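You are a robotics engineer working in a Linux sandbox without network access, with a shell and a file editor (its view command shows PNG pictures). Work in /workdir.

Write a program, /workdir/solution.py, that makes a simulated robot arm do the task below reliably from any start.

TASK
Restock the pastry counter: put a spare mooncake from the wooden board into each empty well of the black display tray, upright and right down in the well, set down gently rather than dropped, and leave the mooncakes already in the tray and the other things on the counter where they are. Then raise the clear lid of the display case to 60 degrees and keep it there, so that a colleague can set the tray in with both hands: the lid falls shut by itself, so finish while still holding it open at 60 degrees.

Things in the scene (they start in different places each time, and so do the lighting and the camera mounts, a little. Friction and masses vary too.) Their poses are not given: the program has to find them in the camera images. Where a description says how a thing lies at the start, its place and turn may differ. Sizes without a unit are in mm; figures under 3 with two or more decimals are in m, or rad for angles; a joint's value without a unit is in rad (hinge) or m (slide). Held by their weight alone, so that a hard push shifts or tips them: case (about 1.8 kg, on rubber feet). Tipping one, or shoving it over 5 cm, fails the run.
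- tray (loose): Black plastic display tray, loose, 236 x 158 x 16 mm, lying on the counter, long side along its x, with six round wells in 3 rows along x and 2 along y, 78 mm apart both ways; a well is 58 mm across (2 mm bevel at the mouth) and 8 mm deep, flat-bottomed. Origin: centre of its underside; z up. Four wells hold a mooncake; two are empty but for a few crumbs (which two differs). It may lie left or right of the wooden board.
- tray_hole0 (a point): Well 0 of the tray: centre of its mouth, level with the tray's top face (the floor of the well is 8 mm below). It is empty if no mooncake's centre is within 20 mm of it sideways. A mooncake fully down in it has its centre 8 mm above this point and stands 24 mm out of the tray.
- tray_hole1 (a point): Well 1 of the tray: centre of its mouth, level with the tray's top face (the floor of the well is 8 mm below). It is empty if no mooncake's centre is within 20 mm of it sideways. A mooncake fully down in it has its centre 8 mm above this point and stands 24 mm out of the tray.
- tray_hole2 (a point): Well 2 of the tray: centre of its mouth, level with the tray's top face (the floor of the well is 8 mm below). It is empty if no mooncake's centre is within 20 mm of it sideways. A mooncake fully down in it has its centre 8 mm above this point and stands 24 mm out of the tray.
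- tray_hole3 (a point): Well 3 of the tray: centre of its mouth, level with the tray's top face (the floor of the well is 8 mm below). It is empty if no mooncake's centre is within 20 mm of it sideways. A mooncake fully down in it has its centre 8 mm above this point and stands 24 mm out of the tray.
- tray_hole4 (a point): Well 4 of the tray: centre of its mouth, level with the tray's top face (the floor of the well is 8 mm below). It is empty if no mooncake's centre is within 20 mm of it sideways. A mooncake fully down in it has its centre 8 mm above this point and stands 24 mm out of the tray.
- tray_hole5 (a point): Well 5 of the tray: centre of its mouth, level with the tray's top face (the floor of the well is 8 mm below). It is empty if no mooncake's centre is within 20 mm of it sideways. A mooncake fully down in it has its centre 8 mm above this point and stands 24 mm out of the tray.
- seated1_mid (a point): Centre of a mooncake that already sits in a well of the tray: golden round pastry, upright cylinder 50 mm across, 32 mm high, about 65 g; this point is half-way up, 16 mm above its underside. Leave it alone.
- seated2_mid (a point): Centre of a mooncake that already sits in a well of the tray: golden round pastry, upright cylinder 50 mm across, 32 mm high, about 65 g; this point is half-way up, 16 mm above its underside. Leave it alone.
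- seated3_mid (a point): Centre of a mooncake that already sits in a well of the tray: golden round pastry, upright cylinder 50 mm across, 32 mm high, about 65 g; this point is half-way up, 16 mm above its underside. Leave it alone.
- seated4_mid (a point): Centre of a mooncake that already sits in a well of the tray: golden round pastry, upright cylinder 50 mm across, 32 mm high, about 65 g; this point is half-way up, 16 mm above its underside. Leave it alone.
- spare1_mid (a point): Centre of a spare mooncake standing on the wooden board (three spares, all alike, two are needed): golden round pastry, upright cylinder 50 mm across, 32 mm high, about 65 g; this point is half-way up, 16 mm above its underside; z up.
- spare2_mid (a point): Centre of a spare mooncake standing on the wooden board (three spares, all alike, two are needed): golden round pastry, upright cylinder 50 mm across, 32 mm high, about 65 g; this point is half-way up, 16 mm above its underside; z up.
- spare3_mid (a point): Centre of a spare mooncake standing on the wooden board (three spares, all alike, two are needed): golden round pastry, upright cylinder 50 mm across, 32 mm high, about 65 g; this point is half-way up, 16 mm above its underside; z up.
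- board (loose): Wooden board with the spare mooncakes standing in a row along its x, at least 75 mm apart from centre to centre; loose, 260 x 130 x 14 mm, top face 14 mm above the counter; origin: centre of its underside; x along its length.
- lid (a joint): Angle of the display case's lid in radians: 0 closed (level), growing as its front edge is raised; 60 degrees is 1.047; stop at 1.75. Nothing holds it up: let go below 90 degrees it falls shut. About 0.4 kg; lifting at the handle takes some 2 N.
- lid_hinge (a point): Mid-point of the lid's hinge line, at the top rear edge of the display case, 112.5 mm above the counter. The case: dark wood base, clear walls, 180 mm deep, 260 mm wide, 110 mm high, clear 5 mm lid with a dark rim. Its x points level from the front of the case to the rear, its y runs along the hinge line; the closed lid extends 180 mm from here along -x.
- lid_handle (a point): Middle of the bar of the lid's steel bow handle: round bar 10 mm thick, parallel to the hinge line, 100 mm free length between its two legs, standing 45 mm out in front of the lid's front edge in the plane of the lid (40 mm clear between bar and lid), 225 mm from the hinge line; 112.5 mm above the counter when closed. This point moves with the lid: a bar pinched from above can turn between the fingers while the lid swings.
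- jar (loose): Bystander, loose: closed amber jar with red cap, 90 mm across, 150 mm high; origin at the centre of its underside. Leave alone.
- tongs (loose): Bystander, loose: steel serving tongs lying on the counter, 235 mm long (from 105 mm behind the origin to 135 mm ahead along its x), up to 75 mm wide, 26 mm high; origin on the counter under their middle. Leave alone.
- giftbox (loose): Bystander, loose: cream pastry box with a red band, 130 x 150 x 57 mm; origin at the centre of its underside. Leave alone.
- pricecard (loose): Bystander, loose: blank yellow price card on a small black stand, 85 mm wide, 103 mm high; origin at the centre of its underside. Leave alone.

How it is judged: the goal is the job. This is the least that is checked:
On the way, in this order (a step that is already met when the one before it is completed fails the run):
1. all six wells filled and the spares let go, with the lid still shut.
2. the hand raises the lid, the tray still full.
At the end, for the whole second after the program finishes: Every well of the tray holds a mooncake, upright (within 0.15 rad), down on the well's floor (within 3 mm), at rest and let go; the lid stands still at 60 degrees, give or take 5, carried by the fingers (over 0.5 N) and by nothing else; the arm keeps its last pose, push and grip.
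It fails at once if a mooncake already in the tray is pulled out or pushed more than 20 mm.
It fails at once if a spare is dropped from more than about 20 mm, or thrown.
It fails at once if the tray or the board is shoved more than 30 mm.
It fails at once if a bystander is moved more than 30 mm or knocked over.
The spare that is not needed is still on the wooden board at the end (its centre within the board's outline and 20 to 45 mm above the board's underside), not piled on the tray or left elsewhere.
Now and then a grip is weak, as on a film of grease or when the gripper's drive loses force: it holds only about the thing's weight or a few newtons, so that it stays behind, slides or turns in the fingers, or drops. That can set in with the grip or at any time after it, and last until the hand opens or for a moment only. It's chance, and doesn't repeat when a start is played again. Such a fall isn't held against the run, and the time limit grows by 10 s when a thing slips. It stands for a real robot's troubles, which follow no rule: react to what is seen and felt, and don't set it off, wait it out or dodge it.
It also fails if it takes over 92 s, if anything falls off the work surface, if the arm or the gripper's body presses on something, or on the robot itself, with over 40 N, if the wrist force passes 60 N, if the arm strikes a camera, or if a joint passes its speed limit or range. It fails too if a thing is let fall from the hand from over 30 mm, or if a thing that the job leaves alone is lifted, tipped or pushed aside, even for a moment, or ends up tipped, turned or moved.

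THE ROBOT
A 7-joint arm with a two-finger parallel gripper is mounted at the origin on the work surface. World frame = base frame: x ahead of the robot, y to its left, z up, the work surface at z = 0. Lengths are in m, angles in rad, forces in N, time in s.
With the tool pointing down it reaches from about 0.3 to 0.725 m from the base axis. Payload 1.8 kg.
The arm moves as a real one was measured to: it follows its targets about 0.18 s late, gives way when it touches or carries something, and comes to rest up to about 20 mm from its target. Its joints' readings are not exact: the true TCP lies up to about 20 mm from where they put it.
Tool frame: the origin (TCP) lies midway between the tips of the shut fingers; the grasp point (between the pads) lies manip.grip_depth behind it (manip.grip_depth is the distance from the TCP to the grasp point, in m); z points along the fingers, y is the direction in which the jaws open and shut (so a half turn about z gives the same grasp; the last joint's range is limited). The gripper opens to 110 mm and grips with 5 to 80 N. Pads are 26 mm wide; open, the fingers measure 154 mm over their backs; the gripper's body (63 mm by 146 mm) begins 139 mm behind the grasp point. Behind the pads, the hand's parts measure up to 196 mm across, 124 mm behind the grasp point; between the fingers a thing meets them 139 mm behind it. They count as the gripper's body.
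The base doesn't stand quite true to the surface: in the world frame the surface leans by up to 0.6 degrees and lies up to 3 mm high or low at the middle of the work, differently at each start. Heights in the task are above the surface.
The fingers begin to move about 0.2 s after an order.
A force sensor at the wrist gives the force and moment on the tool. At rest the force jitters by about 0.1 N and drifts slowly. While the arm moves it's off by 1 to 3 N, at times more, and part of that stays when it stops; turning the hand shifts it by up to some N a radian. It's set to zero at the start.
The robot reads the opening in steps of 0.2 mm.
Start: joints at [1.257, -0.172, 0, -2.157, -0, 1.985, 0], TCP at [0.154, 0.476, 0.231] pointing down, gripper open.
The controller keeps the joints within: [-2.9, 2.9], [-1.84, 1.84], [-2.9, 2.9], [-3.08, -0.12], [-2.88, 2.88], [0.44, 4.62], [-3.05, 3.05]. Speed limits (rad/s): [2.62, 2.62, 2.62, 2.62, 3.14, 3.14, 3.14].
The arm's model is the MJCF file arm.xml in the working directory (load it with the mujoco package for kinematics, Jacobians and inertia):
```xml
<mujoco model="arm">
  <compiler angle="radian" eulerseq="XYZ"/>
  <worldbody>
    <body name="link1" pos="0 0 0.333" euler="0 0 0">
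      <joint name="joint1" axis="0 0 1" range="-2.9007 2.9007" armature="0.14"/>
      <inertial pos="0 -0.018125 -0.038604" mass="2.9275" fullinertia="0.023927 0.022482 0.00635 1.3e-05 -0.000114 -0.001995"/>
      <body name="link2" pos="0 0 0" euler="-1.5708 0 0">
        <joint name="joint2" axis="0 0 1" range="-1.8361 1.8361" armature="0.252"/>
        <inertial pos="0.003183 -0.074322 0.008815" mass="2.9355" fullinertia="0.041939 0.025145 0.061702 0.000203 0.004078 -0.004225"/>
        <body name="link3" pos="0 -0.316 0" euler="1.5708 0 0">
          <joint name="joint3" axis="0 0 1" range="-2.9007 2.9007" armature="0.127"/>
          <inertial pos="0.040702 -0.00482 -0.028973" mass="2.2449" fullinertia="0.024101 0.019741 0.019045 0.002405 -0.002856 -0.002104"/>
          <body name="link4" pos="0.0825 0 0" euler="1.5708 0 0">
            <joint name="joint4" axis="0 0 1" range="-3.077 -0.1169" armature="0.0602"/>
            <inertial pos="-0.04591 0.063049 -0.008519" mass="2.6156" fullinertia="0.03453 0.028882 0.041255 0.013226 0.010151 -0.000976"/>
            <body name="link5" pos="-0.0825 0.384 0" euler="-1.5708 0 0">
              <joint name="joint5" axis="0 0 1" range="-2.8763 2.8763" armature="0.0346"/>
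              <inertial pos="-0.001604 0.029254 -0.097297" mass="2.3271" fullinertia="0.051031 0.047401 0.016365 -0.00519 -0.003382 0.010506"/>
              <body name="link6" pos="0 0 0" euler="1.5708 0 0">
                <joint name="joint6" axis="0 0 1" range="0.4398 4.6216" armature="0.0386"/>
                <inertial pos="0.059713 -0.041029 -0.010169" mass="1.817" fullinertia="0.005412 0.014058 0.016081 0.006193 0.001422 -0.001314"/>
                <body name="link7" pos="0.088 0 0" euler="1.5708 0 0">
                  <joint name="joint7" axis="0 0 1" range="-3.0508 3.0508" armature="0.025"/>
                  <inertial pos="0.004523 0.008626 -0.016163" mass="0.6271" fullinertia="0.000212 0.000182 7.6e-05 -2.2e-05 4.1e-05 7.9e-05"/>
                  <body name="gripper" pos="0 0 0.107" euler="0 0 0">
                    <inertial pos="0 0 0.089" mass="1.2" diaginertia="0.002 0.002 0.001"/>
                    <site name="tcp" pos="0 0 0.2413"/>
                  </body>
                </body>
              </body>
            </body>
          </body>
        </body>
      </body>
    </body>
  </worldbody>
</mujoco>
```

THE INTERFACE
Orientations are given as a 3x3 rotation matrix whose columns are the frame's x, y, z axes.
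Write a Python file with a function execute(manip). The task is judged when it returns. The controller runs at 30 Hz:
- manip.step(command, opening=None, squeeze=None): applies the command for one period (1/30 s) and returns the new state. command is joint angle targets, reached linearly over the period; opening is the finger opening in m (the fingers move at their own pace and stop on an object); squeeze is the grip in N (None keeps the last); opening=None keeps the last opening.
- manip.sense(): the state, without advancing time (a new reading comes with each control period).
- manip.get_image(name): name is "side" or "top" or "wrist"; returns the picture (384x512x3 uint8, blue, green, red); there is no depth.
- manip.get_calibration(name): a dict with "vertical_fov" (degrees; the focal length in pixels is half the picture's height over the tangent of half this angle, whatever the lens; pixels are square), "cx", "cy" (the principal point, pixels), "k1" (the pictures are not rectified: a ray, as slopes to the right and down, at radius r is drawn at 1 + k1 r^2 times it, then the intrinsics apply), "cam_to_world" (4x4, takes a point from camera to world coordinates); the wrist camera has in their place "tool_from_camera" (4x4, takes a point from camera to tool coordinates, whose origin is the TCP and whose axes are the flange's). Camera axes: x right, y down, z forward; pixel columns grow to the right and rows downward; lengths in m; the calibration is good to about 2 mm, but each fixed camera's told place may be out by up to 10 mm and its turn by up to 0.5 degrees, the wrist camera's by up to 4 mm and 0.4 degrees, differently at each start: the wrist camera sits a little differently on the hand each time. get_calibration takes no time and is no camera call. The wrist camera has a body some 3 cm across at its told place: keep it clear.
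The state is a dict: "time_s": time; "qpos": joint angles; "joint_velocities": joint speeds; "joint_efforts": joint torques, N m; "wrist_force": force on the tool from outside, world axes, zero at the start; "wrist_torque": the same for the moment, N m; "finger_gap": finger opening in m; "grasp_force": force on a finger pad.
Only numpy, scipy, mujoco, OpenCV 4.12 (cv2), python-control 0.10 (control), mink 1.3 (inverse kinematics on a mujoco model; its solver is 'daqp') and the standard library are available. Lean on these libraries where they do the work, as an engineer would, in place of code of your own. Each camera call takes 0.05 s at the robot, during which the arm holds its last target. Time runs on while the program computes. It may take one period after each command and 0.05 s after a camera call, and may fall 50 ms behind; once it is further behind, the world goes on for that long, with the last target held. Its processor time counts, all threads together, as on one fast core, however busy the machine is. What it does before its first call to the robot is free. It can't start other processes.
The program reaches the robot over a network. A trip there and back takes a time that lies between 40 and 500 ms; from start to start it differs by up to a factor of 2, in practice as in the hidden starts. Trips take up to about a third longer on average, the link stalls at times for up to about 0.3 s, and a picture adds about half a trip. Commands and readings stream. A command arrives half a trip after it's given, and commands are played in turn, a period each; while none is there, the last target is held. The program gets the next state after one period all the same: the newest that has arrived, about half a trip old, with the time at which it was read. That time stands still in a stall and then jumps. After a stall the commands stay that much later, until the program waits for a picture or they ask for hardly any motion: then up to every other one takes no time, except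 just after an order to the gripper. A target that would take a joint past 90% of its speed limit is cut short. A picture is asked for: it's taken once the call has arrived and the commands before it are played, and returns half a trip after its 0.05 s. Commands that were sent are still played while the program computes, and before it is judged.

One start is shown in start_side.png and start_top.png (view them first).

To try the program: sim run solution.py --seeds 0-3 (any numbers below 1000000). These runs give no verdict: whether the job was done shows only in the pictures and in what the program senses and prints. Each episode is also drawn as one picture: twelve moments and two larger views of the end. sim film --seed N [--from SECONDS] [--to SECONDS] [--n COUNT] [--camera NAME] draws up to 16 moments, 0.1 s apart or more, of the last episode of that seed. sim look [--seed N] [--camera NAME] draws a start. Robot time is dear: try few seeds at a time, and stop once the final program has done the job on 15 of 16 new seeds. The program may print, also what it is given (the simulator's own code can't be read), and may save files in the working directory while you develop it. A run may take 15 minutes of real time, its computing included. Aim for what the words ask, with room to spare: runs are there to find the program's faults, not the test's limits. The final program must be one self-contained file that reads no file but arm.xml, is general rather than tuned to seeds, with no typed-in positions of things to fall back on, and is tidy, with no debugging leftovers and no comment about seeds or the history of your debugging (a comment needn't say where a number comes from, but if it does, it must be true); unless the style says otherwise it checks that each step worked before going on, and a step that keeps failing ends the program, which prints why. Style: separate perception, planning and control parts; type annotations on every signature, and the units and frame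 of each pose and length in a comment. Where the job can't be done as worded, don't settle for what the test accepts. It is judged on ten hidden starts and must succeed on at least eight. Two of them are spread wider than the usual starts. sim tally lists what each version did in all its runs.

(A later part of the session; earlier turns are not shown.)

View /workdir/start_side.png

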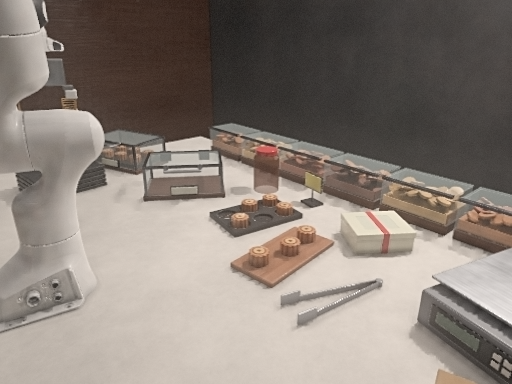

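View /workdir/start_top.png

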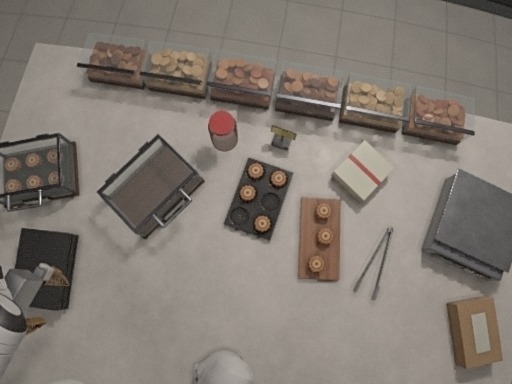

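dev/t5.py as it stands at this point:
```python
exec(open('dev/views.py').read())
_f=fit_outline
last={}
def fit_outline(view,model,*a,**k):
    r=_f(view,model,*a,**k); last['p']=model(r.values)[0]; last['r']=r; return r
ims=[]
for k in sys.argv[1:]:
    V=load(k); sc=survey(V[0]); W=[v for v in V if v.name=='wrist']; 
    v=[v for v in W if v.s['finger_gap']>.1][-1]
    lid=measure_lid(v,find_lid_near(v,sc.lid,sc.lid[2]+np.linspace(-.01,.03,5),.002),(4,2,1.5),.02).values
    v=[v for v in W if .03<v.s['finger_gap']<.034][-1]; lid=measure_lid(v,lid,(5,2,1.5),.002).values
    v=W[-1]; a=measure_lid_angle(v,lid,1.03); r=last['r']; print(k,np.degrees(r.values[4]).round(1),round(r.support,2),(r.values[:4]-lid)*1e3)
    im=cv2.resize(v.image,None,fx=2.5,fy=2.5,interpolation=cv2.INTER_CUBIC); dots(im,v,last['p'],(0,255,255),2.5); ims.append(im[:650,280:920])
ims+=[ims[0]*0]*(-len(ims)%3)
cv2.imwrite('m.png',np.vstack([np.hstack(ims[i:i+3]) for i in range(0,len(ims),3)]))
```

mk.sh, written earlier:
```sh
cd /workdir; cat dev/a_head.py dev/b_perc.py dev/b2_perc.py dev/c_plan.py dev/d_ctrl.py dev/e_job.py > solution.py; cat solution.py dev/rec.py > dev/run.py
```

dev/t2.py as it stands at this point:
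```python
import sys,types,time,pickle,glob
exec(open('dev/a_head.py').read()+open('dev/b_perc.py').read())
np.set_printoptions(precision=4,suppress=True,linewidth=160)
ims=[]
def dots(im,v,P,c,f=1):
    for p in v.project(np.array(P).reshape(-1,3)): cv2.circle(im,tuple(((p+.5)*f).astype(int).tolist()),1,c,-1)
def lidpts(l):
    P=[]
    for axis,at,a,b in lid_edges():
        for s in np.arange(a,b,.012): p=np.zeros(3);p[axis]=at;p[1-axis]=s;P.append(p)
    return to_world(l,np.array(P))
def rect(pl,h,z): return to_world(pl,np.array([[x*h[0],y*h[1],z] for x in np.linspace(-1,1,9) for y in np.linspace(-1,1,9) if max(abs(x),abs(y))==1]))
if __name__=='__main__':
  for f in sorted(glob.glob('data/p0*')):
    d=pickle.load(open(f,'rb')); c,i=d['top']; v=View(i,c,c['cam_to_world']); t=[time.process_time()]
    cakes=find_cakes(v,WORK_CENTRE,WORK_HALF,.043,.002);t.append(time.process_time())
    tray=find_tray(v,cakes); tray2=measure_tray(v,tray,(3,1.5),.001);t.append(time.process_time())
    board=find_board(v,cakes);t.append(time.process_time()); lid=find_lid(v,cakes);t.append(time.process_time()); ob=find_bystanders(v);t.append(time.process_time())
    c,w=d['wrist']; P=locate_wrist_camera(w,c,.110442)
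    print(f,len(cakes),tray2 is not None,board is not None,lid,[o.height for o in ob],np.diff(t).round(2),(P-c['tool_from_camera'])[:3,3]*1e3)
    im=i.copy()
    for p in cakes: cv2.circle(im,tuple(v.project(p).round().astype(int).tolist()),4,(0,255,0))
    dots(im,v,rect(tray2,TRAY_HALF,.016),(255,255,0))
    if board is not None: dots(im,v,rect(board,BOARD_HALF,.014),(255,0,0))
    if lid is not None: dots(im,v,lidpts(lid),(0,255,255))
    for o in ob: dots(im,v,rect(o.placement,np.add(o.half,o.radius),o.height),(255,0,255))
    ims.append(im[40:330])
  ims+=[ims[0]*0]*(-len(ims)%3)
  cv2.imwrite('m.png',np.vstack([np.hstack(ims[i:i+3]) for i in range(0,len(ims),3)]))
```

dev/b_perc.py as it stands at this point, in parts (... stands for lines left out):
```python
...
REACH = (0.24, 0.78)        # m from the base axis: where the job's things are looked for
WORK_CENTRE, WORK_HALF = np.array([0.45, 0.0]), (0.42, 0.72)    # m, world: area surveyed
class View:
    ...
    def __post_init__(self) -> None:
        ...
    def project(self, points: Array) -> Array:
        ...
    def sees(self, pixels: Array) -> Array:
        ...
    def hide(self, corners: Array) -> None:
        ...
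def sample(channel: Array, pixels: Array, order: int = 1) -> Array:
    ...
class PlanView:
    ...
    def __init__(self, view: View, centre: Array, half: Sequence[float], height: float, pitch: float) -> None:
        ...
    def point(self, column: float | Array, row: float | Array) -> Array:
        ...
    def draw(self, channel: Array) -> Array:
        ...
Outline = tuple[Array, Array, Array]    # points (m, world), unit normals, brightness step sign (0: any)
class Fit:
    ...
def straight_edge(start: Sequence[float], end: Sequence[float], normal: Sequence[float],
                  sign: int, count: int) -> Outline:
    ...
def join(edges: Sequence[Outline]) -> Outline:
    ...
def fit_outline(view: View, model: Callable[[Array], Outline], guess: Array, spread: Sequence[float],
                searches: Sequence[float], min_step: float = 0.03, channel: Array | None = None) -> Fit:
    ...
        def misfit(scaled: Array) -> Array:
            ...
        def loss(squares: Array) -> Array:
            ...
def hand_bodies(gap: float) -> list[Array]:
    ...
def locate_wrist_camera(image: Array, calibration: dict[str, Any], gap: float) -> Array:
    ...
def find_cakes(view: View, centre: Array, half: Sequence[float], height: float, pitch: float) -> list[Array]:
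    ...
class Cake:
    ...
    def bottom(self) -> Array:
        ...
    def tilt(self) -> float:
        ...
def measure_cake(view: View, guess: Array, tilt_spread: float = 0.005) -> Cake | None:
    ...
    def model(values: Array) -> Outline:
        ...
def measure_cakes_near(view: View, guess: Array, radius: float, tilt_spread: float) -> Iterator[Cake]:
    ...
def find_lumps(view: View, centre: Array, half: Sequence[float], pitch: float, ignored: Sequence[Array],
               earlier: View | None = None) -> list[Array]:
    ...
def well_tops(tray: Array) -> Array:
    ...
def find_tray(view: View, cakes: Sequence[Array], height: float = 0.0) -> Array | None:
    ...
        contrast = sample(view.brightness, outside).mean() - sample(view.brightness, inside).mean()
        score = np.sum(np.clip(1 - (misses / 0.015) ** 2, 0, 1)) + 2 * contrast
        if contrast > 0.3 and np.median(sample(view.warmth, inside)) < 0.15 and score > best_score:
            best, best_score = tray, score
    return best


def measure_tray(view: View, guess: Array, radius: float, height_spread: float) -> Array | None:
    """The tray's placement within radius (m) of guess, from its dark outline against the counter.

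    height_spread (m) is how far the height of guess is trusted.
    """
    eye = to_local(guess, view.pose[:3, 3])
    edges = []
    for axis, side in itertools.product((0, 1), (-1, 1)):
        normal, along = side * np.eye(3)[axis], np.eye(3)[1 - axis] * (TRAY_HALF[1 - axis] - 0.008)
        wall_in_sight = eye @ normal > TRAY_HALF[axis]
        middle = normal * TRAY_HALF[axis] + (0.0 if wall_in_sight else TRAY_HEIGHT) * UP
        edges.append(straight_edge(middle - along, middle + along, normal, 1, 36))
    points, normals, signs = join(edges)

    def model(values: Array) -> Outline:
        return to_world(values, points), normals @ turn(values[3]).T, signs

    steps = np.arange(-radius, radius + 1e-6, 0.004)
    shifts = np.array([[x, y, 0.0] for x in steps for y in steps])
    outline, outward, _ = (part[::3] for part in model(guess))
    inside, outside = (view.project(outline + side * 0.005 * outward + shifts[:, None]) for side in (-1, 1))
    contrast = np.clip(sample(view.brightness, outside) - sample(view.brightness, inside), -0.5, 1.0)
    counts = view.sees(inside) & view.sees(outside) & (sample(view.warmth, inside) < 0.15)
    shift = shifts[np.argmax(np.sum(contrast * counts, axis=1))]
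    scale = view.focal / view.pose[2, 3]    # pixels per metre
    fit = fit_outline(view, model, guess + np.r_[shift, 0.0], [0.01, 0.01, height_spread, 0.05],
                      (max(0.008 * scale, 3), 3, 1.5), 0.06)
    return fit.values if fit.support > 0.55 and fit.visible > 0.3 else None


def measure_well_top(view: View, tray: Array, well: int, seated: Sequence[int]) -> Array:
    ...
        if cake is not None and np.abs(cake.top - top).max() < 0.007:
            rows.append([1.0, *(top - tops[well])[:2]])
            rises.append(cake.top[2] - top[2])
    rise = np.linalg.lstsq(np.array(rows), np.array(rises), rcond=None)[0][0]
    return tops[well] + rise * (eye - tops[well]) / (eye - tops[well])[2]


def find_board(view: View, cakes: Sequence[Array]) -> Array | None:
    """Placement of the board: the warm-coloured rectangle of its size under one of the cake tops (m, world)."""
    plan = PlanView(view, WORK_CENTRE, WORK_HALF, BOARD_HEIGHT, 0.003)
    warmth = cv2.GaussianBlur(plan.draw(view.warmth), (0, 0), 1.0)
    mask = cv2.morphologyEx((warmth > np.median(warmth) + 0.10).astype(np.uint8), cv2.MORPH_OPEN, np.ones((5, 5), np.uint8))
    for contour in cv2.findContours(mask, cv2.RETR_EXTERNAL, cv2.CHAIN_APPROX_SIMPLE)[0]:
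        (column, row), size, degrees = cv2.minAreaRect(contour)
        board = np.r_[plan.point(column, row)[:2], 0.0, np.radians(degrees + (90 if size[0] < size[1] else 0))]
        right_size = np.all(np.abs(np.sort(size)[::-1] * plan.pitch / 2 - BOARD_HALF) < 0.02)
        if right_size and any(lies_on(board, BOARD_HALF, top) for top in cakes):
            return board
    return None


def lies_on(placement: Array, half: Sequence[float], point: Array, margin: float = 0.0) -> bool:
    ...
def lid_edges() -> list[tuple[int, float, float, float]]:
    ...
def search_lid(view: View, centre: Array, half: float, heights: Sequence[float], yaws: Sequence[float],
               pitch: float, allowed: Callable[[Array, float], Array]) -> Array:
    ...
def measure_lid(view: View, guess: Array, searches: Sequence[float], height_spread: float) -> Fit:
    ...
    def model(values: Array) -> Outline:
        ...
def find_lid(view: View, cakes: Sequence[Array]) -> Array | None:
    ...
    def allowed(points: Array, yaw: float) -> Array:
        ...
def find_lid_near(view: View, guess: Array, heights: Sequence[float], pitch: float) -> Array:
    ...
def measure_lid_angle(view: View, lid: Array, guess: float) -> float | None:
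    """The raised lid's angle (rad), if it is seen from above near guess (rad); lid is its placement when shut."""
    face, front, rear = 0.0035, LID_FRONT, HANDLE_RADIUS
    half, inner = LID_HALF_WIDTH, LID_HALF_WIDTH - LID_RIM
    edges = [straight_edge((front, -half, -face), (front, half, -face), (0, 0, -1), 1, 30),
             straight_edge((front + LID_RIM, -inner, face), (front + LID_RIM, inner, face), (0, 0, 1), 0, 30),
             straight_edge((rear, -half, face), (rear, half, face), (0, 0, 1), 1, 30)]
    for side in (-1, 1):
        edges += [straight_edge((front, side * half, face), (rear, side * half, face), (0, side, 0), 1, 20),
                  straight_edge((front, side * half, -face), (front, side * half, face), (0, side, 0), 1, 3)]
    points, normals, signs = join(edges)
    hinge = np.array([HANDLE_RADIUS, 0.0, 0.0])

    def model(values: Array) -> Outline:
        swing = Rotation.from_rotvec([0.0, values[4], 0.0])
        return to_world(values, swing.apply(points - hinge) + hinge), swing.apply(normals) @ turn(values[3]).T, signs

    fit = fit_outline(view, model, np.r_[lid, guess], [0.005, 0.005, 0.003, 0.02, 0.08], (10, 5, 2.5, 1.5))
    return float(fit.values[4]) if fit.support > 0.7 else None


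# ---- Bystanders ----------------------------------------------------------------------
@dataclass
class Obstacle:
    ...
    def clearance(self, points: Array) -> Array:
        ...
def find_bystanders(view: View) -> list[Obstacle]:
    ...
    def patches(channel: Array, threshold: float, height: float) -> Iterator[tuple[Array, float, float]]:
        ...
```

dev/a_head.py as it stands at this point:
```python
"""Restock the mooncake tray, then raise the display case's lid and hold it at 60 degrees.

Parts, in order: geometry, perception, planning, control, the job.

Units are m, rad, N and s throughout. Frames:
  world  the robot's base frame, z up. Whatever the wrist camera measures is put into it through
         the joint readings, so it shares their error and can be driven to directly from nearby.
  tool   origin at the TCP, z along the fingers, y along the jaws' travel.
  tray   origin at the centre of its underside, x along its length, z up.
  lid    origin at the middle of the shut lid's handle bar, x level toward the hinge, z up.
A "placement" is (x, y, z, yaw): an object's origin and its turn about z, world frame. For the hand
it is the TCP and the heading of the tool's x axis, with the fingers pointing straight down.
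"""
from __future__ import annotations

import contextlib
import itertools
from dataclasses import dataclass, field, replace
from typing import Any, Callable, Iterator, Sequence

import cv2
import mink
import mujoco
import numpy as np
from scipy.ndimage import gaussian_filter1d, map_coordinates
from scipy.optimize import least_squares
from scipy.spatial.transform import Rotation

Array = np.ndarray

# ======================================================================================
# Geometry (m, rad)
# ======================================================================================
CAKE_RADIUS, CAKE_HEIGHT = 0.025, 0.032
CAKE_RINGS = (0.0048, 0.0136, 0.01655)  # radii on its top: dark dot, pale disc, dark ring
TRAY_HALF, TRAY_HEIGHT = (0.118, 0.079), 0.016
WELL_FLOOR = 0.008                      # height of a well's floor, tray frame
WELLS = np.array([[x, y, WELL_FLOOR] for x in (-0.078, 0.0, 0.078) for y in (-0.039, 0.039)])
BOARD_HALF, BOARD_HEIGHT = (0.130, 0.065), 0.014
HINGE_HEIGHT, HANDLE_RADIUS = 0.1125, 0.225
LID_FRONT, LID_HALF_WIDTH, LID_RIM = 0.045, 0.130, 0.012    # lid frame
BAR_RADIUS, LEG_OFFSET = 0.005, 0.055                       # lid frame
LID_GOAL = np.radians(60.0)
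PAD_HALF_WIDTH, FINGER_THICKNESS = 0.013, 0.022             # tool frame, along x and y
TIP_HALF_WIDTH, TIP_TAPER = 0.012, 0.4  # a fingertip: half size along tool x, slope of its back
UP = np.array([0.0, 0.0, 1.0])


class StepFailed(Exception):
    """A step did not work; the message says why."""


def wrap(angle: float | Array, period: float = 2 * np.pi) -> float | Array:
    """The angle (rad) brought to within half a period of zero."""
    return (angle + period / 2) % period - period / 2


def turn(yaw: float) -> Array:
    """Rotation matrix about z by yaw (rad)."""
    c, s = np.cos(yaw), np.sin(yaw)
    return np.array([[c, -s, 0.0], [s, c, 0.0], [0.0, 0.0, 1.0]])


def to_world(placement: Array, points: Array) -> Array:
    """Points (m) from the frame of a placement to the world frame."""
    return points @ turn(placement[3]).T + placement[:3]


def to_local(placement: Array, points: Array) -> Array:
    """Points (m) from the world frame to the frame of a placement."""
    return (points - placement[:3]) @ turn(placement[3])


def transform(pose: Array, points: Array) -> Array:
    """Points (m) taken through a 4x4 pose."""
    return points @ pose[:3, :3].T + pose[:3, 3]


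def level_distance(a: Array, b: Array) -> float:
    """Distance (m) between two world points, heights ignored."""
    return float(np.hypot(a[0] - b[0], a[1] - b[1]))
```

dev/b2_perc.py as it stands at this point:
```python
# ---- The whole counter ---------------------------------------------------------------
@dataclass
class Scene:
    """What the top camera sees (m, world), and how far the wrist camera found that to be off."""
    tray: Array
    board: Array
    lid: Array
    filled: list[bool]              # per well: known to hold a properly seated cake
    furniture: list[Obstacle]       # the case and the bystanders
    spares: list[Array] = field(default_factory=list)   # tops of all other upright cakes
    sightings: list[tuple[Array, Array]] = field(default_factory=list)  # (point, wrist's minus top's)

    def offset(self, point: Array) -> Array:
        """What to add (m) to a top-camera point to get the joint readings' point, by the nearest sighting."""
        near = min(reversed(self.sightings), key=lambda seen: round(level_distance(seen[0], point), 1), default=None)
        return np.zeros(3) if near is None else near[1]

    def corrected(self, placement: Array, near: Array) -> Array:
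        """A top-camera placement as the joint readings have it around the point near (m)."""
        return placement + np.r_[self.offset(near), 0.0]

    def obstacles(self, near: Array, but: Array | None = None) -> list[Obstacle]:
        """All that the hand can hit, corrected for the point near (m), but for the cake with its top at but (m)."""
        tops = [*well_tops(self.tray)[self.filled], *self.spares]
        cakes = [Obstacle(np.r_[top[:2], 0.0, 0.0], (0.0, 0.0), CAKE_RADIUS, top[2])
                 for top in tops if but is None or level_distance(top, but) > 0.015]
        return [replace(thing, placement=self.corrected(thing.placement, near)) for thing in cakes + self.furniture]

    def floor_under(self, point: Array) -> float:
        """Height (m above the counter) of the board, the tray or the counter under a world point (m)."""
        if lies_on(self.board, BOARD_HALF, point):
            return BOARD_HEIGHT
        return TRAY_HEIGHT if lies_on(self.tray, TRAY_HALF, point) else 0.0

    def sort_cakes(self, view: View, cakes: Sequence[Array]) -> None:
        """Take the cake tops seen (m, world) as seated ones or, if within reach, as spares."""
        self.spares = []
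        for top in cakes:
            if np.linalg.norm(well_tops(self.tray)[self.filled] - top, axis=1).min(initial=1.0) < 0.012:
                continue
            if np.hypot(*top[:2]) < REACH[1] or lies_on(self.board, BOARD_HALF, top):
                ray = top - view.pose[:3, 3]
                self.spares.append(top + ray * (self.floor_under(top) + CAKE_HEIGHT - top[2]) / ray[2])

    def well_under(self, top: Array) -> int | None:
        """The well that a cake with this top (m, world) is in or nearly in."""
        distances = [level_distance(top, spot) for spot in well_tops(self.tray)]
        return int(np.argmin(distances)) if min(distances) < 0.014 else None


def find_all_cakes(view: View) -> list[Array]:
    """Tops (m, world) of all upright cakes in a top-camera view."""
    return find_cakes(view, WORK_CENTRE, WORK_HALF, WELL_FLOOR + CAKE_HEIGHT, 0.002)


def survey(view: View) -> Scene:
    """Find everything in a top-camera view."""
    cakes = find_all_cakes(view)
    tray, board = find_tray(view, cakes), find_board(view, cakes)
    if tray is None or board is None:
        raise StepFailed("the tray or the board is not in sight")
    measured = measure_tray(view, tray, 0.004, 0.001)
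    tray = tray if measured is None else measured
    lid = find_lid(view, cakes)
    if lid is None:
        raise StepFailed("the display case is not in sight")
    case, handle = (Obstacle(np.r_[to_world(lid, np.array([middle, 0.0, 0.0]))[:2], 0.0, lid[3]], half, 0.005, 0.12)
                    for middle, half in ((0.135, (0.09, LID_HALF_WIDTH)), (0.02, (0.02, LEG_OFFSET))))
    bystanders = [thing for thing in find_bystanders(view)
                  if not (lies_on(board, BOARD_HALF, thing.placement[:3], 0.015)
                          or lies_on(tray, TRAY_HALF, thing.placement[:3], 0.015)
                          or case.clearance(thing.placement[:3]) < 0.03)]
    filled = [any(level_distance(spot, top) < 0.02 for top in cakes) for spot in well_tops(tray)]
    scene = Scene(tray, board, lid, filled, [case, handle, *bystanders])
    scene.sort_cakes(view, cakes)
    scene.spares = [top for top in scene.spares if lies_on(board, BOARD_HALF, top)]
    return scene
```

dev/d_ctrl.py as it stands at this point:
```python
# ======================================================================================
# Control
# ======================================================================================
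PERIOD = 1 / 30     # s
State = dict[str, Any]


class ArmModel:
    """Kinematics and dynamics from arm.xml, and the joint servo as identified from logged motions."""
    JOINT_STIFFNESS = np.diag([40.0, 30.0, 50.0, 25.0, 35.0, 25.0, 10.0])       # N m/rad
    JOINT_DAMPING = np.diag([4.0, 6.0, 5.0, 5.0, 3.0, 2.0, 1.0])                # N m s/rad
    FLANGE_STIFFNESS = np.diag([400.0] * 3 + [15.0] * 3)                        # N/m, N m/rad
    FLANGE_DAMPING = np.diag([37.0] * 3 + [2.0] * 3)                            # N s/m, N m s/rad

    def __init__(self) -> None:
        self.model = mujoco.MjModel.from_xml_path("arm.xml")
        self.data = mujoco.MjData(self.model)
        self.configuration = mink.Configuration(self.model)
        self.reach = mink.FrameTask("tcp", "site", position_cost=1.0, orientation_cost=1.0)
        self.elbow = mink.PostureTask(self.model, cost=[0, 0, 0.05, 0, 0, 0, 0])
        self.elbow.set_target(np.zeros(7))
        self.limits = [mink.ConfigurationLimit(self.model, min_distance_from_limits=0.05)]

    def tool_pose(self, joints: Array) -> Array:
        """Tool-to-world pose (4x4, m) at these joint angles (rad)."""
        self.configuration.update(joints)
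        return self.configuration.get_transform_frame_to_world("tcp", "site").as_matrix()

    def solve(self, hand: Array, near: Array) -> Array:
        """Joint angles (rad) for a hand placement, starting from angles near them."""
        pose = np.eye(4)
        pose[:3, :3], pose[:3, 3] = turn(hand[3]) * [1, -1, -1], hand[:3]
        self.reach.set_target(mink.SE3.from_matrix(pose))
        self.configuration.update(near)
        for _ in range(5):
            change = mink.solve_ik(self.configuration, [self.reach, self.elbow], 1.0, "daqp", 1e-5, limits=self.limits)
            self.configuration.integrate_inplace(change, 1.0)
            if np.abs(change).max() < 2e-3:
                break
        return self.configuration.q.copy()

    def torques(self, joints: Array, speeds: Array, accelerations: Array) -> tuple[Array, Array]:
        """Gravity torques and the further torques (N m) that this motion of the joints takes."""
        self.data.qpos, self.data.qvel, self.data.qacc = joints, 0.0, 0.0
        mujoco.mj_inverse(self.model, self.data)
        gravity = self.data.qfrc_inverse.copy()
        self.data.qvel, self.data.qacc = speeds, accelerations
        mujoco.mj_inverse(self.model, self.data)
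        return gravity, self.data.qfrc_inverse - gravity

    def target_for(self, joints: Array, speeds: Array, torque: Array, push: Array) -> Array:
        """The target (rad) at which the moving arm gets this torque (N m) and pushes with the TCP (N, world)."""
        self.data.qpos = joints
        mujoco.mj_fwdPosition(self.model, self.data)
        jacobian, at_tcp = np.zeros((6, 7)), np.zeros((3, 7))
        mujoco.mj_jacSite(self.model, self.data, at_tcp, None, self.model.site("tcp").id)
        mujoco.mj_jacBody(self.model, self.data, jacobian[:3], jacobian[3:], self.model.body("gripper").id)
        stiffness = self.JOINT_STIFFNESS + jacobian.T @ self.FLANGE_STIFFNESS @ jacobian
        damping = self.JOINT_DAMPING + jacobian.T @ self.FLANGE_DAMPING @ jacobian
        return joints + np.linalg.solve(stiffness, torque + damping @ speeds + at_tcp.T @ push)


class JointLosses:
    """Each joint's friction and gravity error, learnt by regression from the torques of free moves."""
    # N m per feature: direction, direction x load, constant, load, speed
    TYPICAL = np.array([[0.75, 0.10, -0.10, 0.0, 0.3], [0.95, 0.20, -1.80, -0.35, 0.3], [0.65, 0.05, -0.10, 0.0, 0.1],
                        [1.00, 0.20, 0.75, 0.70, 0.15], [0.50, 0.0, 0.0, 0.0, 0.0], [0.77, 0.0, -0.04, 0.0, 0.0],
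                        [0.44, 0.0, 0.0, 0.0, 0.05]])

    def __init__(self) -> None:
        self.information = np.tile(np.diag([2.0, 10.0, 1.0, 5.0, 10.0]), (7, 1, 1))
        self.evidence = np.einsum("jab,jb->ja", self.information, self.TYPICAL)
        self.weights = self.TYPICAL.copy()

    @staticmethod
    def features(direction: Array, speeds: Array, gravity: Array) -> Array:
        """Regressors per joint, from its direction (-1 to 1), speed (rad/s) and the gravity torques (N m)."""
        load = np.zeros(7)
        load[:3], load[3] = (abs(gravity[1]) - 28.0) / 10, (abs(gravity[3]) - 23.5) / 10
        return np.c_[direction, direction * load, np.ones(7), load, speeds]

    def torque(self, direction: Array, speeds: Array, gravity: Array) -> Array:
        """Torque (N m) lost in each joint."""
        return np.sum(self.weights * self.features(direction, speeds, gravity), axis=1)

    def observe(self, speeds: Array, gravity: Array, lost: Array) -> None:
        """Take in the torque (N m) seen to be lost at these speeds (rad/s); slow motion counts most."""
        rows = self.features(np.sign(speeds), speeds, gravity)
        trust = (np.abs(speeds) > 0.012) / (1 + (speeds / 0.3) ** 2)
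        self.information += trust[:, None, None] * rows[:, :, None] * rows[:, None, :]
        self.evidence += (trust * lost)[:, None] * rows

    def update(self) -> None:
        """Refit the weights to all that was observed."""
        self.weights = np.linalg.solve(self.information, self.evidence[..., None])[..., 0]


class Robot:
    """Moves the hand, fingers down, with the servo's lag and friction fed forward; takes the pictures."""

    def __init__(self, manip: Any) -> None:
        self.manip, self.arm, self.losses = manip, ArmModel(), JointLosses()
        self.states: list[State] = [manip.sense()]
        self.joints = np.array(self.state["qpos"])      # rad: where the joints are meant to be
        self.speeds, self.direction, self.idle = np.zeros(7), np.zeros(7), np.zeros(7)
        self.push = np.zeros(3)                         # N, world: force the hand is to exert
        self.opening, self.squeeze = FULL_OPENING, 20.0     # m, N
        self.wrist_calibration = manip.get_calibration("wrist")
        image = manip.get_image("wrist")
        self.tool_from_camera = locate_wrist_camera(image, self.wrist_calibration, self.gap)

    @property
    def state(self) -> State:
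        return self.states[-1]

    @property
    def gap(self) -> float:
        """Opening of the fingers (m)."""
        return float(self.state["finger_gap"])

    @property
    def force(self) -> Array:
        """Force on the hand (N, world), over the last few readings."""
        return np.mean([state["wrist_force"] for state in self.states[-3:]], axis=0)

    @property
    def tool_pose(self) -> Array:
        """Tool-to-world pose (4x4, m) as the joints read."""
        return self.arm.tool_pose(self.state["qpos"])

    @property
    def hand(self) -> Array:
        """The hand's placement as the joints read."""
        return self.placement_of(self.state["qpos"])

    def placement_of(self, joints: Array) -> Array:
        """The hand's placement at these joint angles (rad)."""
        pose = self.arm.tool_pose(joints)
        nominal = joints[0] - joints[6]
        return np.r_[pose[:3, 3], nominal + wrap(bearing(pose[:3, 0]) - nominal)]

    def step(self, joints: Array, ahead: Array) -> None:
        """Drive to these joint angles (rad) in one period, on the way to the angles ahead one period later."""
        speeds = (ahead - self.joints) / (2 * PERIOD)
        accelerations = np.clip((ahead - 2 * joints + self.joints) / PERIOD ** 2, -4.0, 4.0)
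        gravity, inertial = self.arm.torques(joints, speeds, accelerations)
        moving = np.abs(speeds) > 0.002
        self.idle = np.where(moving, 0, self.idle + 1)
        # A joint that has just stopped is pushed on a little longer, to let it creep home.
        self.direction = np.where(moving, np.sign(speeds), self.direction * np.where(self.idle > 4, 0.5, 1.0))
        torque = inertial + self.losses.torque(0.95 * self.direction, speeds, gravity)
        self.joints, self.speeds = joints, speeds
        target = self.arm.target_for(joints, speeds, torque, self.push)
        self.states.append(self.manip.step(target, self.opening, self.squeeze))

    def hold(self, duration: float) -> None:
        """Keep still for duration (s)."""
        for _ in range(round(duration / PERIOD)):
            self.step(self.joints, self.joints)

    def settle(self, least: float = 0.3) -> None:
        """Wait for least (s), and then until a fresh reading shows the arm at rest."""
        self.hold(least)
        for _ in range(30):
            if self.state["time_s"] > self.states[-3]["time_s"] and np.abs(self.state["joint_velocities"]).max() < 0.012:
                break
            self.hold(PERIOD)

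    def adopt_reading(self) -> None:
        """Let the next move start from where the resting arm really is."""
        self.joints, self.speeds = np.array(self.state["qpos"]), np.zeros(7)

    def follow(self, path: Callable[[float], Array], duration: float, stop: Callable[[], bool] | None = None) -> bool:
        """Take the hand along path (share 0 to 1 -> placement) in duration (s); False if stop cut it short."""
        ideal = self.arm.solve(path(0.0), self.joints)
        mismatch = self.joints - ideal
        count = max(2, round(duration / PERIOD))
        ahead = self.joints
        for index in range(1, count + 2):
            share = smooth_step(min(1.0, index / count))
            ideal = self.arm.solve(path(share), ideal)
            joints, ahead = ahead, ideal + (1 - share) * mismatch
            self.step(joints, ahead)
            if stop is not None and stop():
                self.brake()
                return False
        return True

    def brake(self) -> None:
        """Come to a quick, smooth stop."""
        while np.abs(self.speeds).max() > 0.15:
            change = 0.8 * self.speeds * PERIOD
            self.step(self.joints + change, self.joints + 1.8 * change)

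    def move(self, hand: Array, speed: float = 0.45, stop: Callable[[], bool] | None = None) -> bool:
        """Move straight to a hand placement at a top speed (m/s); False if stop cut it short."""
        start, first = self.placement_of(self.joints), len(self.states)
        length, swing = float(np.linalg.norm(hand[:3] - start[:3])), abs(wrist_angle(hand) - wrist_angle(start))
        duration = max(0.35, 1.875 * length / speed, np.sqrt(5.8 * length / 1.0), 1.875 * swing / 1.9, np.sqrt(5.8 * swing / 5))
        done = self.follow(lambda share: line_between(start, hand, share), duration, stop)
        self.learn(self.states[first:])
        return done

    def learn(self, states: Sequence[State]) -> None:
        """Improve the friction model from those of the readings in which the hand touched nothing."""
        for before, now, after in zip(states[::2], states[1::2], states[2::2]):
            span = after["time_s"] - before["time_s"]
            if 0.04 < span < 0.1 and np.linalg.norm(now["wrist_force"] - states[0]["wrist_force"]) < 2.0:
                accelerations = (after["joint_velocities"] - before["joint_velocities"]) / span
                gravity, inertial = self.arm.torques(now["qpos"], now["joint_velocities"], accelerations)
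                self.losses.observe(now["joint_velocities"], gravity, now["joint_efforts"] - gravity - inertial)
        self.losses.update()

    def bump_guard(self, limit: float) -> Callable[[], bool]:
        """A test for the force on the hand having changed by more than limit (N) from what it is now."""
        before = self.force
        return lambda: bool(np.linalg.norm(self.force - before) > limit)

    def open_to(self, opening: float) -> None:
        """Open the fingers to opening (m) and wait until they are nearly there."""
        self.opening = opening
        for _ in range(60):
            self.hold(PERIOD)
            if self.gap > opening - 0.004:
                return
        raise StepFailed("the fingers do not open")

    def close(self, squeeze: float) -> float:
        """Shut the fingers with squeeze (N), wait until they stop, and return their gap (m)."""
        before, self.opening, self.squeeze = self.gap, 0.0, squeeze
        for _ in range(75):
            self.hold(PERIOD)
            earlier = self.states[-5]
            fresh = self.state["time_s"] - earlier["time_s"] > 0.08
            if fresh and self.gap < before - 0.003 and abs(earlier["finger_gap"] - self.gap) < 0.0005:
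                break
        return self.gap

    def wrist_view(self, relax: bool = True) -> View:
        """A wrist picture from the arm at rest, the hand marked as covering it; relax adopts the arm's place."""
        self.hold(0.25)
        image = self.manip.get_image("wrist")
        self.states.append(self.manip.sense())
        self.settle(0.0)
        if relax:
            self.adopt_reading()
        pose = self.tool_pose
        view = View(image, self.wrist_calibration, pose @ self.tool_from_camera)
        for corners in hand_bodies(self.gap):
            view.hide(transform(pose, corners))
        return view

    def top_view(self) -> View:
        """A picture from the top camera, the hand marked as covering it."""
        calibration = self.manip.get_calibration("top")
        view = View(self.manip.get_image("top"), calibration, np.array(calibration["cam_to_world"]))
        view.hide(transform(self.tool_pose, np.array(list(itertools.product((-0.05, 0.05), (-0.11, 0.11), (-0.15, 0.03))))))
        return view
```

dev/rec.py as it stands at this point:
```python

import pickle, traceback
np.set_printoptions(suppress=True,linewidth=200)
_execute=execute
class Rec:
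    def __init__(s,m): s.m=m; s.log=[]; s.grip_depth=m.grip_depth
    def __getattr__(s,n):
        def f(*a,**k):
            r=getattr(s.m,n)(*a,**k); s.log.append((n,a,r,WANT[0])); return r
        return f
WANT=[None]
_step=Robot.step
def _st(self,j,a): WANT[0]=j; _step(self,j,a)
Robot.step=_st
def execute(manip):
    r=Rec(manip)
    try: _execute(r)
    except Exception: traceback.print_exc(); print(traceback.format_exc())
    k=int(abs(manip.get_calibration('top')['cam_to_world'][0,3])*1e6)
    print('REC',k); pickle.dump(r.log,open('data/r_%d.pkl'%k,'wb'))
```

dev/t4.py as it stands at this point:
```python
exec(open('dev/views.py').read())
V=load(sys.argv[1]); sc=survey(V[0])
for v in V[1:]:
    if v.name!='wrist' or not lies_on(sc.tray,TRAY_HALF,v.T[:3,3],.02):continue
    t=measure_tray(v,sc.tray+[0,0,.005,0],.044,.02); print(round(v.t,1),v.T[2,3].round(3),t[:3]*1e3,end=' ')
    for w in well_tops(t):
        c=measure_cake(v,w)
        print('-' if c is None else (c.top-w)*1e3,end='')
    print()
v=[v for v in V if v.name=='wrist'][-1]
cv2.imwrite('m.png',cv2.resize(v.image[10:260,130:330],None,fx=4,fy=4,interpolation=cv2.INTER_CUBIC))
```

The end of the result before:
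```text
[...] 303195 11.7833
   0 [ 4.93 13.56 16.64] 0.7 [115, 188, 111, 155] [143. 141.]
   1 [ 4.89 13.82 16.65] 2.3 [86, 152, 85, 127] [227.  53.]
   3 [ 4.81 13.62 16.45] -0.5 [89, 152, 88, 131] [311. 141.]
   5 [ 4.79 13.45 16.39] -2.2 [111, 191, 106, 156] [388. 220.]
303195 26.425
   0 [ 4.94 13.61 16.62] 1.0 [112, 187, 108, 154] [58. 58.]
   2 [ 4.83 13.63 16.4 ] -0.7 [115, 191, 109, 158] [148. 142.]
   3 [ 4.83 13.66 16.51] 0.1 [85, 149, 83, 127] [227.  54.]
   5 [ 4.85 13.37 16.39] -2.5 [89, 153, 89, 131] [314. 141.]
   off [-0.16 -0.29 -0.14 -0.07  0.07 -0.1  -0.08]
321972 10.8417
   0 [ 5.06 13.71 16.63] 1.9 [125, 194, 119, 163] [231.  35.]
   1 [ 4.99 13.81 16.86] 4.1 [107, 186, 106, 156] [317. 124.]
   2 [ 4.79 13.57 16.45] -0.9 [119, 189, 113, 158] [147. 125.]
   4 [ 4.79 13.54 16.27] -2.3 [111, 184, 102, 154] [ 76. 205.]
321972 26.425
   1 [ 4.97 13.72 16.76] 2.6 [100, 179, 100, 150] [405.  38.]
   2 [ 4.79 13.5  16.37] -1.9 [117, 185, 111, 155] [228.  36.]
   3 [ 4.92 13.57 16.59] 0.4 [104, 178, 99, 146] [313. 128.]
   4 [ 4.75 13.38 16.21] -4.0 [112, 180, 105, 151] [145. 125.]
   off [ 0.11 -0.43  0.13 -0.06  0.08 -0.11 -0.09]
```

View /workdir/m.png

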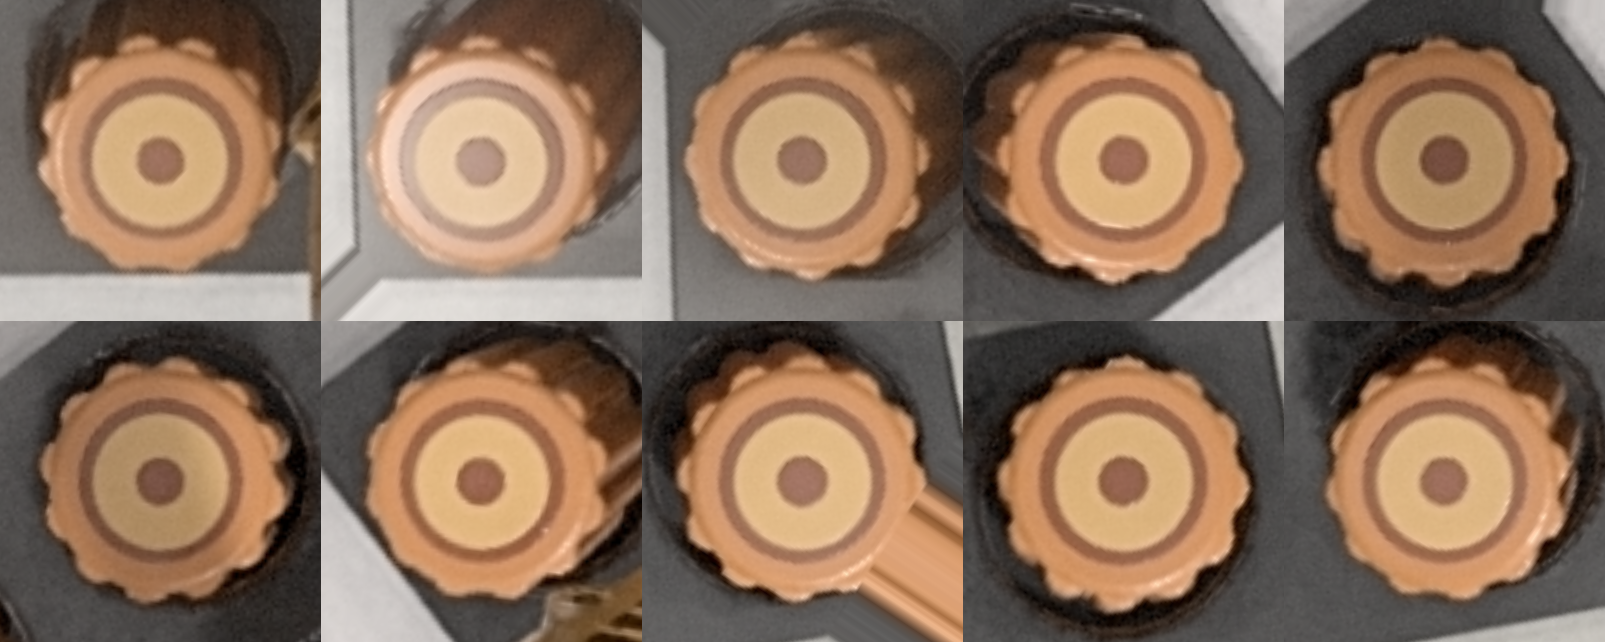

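```bash
cd /workdir; python - <<'E'
s=open('dev/b_perc.py').read()
a=s.index("def measure_tray"); b=s.index("def find_board")
s=s[:a]+'''def measure_tray(view: View, guess: Array, radius: float, height_spread: float, lean_spread: float = 0.03) -> Array | None:
    """The tray's placement, with its lean, within radius (m) of guess, from its dark outline against the counter.

    height_spread (m) and lean_spread (rad) are how far the height and the lean of guess are trusted.
    """
    guess = np.pad(guess, (0, 6 - len(guess)))
    eye = to_local(guess, view.pose[:3, 3])
    edges = []
    for axis, side in itertools.product((0, 1), (-1, 1)):
        normal, along = side * np.eye(3)[axis], np.eye(3)[1 - axis] * (TRAY_HALF[1 - axis] - 0.008)
        wall_in_sight = eye @ normal > TRAY_HALF[axis]
        middle = normal * TRAY_HALF[axis] + (0.0 if wall_in_sight else TRAY_HEIGHT) * UP
        edges.append(straight_edge(middle - along, middle + along, normal, 1, 36))
    points, normals, signs = join(edges)

    def model(values: Array) -> Outline:
        return to_world(values, points), normals @ turn(values[3]).T, signs

    steps = np.arange(-radius, radius + 1e-6, 0.004)
    shifts = np.array([[x, y, 0.0] for x in steps for y in steps])
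    outline, outward, _ = (part[::3] for part in model(guess))
    inside, outside = (view.project(outline + side * 0.005 * outward + shifts[:, None]) for side in (-1, 1))
    contrast = np.clip(sample(view.brightness, outside) - sample(view.brightness, inside), -0.5, 1.0)
    counts = view.sees(inside) & view.sees(outside) & (sample(view.warmth, inside) < 0.15)
    guess[:3] += shifts[np.argmax(np.sum(contrast * counts, axis=1))]
    scale = view.focal / view.pose[2, 3]    # pixels per metre
    fit = fit_outline(view, model, guess, [0.01, 0.01, height_spread, 0.05, lean_spread, lean_spread],
                      (max(0.008 * scale, 3), 3, 1.5), 0.06)
    return fit.values if fit.support > 0.55 and fit.visible > 0.3 else None


def measure_well_top(view: View, tray: Array, well: int, seated: Sequence[int]) -> Array:
    """Where a cake's top belongs (m, world) for a well, levelled with the cakes seen in the seated wells."""
    tops, eye = well_tops(tray), view.pose[:3, 3]
    rows, rises = [[0.4, 0.0, 0.0], [0.0, 0.07, 0.0], [0.0, 0.0, 0.07]], [0.0] * 3    # prior: no rise, no slope
    for top in tops[list(seated)]:
        cake = measure_cake(view, top, 0.05) if view.sees(view.project(top[None]))[0] else None
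        if cake is not None and np.abs(cake.top - top).max() < 0.007:
            rows.append([1.0, *(top - tops[well])[:2]])
            rises.append(cake.top[2] - top[2])
    rise = np.linalg.lstsq(np.array(rows), np.array(rises), rcond=None)[0][0]
    return tops[well] + rise * (eye - tops[well]) / (eye - tops[well])[2]


'''+s[b:]
s=s.replace("[0.005, 0.005, 0.003, 0.02, 0.08], (10, 5, 2.5, 1.5))\n    return float(fit.values[4]) if fit.support > 0.7","[0.006, 0.006, 0.006, 0.02, 0.08], (10, 5, 2.5, 1.5))\n    return float(fit.values[4]) if fit.support > 0.5")
s=s.replace("return to_world(values, swing.apply(points - hinge)","return to_world(values[:4], swing.apply(points - hinge)")
open('dev/b_perc.py','w').write(s)
s=open('dev/a_head.py').read()
s=s.replace('''def to_world(''','''def attitude(placement: Array) -> Array:
    """Rotation matrix of a placement, object to world."""
    if len(placement) == 4:
        return turn(placement[3])
    return Rotation.from_rotvec([placement[4], placement[5], 0.0]).as_matrix() @ turn(placement[3])


def to_world(''').replace("points @ turn(placement[3]).T + placement[:3]","points @ attitude(placement).T + placement[:3]").replace("(points - placement[:3]) @ turn(placement[3])","(points - placement[:3]) @ attitude(placement)")
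s=s.replace('''world frame. For the hand
it is the TCP and the heading of the tool's x axis, with the fingers pointing straight down.''','''world frame; a lean
about world x and y may follow. For the hand it is the TCP and the heading of the tool's x axis,
with the fingers pointing straight down.''')
open('dev/a_head.py','w').write(s)
s=open('dev/b2_perc.py').read()
s=s.replace("measure_tray(view, tray, 0.004, 0.001)\n    tray = tray if measured is None else measured","measure_tray(view, tray, 0.004, 0.001, 0.001)\n    tray = tray if measured is None else measured[:4]")
open('dev/b2_perc.py','w').write(s)

s=open('dev/d_ctrl.py').read()
a=s.index("    def target_for"); b=s.index("class JointLosses")
s=s[:a]+'''    def servo(self, joints: Array) -> tuple[Array, Array, Array]:
        """The servo's stiffness (N m/rad) and damping (N m s/rad), and the TCP's Jacobian (m/rad, world)."""
        self.data.qpos = joints
        mujoco.mj_fwdPosition(self.model, self.data)
        flange, tcp = np.zeros((6, 7)), np.zeros((3, 7))
        mujoco.mj_jacBody(self.model, self.data, flange[:3], flange[3:], self.model.body("gripper").id)
        mujoco.mj_jacSite(self.model, self.data, tcp, None, self.model.site("tcp").id)
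        return (self.JOINT_STIFFNESS + flange.T @ self.FLANGE_STIFFNESS @ flange,
                self.JOINT_DAMPING + flange.T @ self.FLANGE_DAMPING @ flange, tcp)


'''+s[b:]
s=s.replace('''        torque = inertial + self.losses.torque(0.95 * self.direction, speeds, gravity)
        self.joints, self.speeds = joints, speeds
        target = self.arm.target_for(joints, speeds, torque, self.push)
        self.states.append(self.manip.step(target, self.opening, self.squeeze))
''','''        stiffness, damping, jacobian = self.arm.servo(joints)
        torque = (inertial + damping @ speeds + jacobian.T @ self.push
                  + self.losses.torque(self.direction, speeds, gravity) - self.effort_offset)
        self.joints, self.speeds, self.target = joints, speeds, joints + np.linalg.solve(stiffness, torque)
        self.states.append(self.manip.step(self.target, self.opening, self.squeeze))
''')
s=s.replace('''        self.speeds, self.direction, self.idle =''','''        self.target = self.joints                       # rad: the last command
        self.effort_offset = np.zeros(7)                # N m: what the torque readings show too much
        self.speeds, self.direction, self.idle =''')
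s=s.replace('''    def bump_guard''','''    def zero_efforts(self) -> None:
        """With all commands played and the arm at rest, compare the torque readings with the servo's own torque."""
        joints, still = self.state["qpos"], np.zeros(7)
        expected = self.arm.torques(joints, still, still)[0] + self.arm.servo(joints)[0] @ (self.target - joints)
        offset = self.state["joint_efforts"] - expected
        if np.abs(self.state["joint_velocities"]).max() < 0.012 and np.abs(offset).max() < 1.0:
            self.effort_offset = offset

    def bump_guard''')
s=s.replace('''        self.settle(0.0)
        if relax''','''        self.zero_efforts()
        self.settle(0.0)
        if relax''')
open('dev/d_ctrl.py','w').write(s)
s=open('dev/rec.py').read()
s=s.replace("    k=int(","    if FINAL:\n        r.get_calibration('side'); r.get_image('side'); r.get_image('top')\n    k=int(").replace("WANT=[None]","WANT=[None];FINAL=True")
open('dev/rec.py','w').write(s)
s=open('dev/t4.py').read()
s=s.replace("t[:3]*1e3,end","t[[0,1,2,4,5]]*1e3,end").replace("measure_cake(v,w)","measure_cake(v,w,.05)").replace("    t=measure_tray","    if v.s['finger_gap']<.05: v.hide(v.T[:3,3]+np.array([[x,y,z] for x in(-.025,.025) for y in(-.025,.025) for z in(-.013,.019)]))\n    t=measure_tray")
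open('dev/t4.py','w').write(s)
E
sh dev/mk.sh; for k in 313980 303195 321972; do python dev/t4.py $k; done;  python dev/t5.py 309805 313980 303195 321972 327483
```

```text
11.2 0.111 [ 540.1 -261.4    5.2  -32.5   -0.8] --[ 0.   1.5 -2.9]-[-1.   0.3 -1.9][-0.1  0.  -0.9]
12.7 0.041 [ 539.8 -258.2    5.1  -37.3   -3.9] --[ 0.3  0.8 -1.4]-[ 0.  -1.2  0.7][-0.  -0.3 -0.9]
13.7 0.041 [ 539.7 -258.2    5.   -34.    -5.7] --[ 0.5  0.9 -1.4]-[ 0.2 -1.1  0.9][ 0.5 -0.3 -0. ]
16.8 0.085 [ 539.8 -260.     5.3  -35.7   -6.5] -[-2.   0.2 -1.4][ 0.4  1.4 -3.2]-[-0.6 -0.1 -1.2][ 0.2 -0.3 -0.8]
23.9 0.114 [ 540.2 -261.6    5.5  -33.1   -1.5] -[-2.4  0.8 -0.7][ 0.2  1.3 -2.3]-[-0.8  0.4 -1.7][-0.1  0.2 -1.1]
34.2 0.091 [ 537.6 -261.2    5.4  -28.     2.1] [ 0.5  0.8 -1.8][-2.7  0.5  1. ][-0.1  0.7 -1.5]-[-1.6  0.1 -2.1]-
35.4 0.046 [ 537.8 -259.2    5.4  -26.1    1.2] [ 0.6  1.1 -2.2][-2.7  0.5  0.8][-0.1  0.8 -1.6]-[-1.1  0.  -1.3]-
38.6 0.087 [ 537.5 -261.     5.5  -29.9    1.4] [ 0.6  0.9 -2.2][-2.6  0.4  0.6][-0.2  0.8 -2.3][-0.  -0.2 -0.4][-1.4 -0.1 -1.8]-
10.5 0.094 [ 386.4 -378.     3.7  -22.    -3.1] [ 0.9  0.2 -0.7][-1.1  0.1  0.2]-[ 0.   0.8 -1.1]-[-1.2  0.4 -2.6]
11.8 0.042 [ 387.1 -375.8    3.4  -24.8   -5.1] [ 0.9 -0.1 -0.4][-1.  -0.1  0. ]-[ 0.2  0.7 -1. ]-[-0.7  0.1 -1.3]
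12.7 0.043 [ 387.2 -375.8    3.4  -25.8   -4.5] [ 1.  -0.1 -0.7][-1.1 -0.   0.3]-[ 0.1  0.7 -1.1]-[-0.8  0.1 -1.5]
15.8 0.083 [ 386.4 -377.5    3.5  -27.    -2.6] [ 1.1 -0.  -1. ][-1.1 -0.   0.1][-1.7  0.3 -0.6][-0.   0.7 -1.7]-[-1.1  0.2 -2.3]
24.1 0.09 [ 387.3 -376.6    4.5  -22.1   -4.7] [ 1.1 -0.  -0.4]-[-1.4  0.2 -0.7][ 0.5  0.7 -0.2]-[-0.3 -0.1 -1.5]
25.5 0.042 [ 388.3 -374.4    4.2  -20.9   -7.7] [ 1.  -0.1 -0. ]-[-1.3  0.2 -0.4][ 0.6  0.6 -0.5]-[-0.2 -0.1 -1.2]
26.4 0.042 [ 388.3 -374.4    4.2  -20.8   -8.3] [ 1.3 -0.1 -0.5]-[-1.4  0.1 -0.1][ 0.6  0.6 -0.1]-[-0.1 -0.1 -1.1]
29.5 0.083 [ 387.3 -376.2    4.4  -23.4   -6.5] [ 1.3 -0.2 -0.5]-[-1.4  0.1 -0.2][ 0.6  0.5 -0.7][-1.3  0.4 -0.5][-0.2 -0.2 -1.4]
9.7 0.088 [ 496.7 -246.1    1.8  -24.   -17.7] [ 1.  -0.4 -0.8][ 0.5 -0.4 -0.5][-0.2  0.5 -1.7]-[-0.4  0.9 -1.3]-
10.8 0.043 [ 496.9 -244.1    1.8  -22.7  -19.5] [ 1.1 -0.3 -0.8][ 0.6 -0.2 -0.3][-0.1  0.6 -1.8]-[-0.3  1.  -1.1]-
11.8 0.043 [ 496.9 -244.1    1.8  -22.8  -19.5] [ 1.1 -0.4 -0.8][ 0.6 -0.3 -0.4][-0.   0.5 -1.5]-[-0.1  0.9 -0.7]-
12.7 0.043 [ 496.9 -244.1    1.8  -22.5  -19.3] [ 1.1 -0.3 -0.8][ 0.6 -0.2 -0. ][-0.1  0.6 -1.7]-[-0.3  1.  -1.1]-
15.9 0.082 [ 496.6 -245.7    1.8  -26.6  -16.7] [ 1.  -0.5 -0.6][ 0.5 -0.4 -0.5][-0.1  0.4 -1.6][-2.  -0.4 -0.7][-0.5  1.  -1.5]-
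24.3 0.089 [ 496.7 -244.7    2.3  -23.9  -13.4] -[ 0.5 -0.4 -0.4][ 0.2  0.2 -0.7][-2.  -0.3 -0.5][ 0.1  0.7 -0.9]-
25.5 0.042 [ 497.2 -242.4    2.2  -20.9  -16.7] -[ 0.8 -0.4 -0.8][ 0.2  0.3 -0.7][-1.9 -0.2  0.1][ 0.1  0.9 -1.3]-
26.4 0.042 [ 497.4 -242.5    2.3  -17.8  -14.4] -[ 0.3 -0.1 -0. ][ 0.   0.6 -0.8][-2.2  0.1  0.2][-0.1  1.1 -1.3]-
29.5 0.082 [ 496.6 -244.2    2.2  -25.1  -17. ] -[ 0.9 -0.5 -0.8][ 0.4  0.1 -0.7][-1.6 -0.4 -0.4][ 0.2  0.7 -1.1][-2.2 -1.8 -1.5]
309805 57.3 0.67 [ 1.7  0.1 -0.3 -5.8]
313980 60.6 0.68 [  0.4  -1.8  -1.7 -11.6]
303195 58.0 0.69 [ 1.3 -4.1 -1.8 -7.6]
321972 59.2 0.64 [ 1.1 -1.3  1.3 -2.6]
327483 56.9 0.69 [ 4.1 -0.4 -2.7 -8.7]
```

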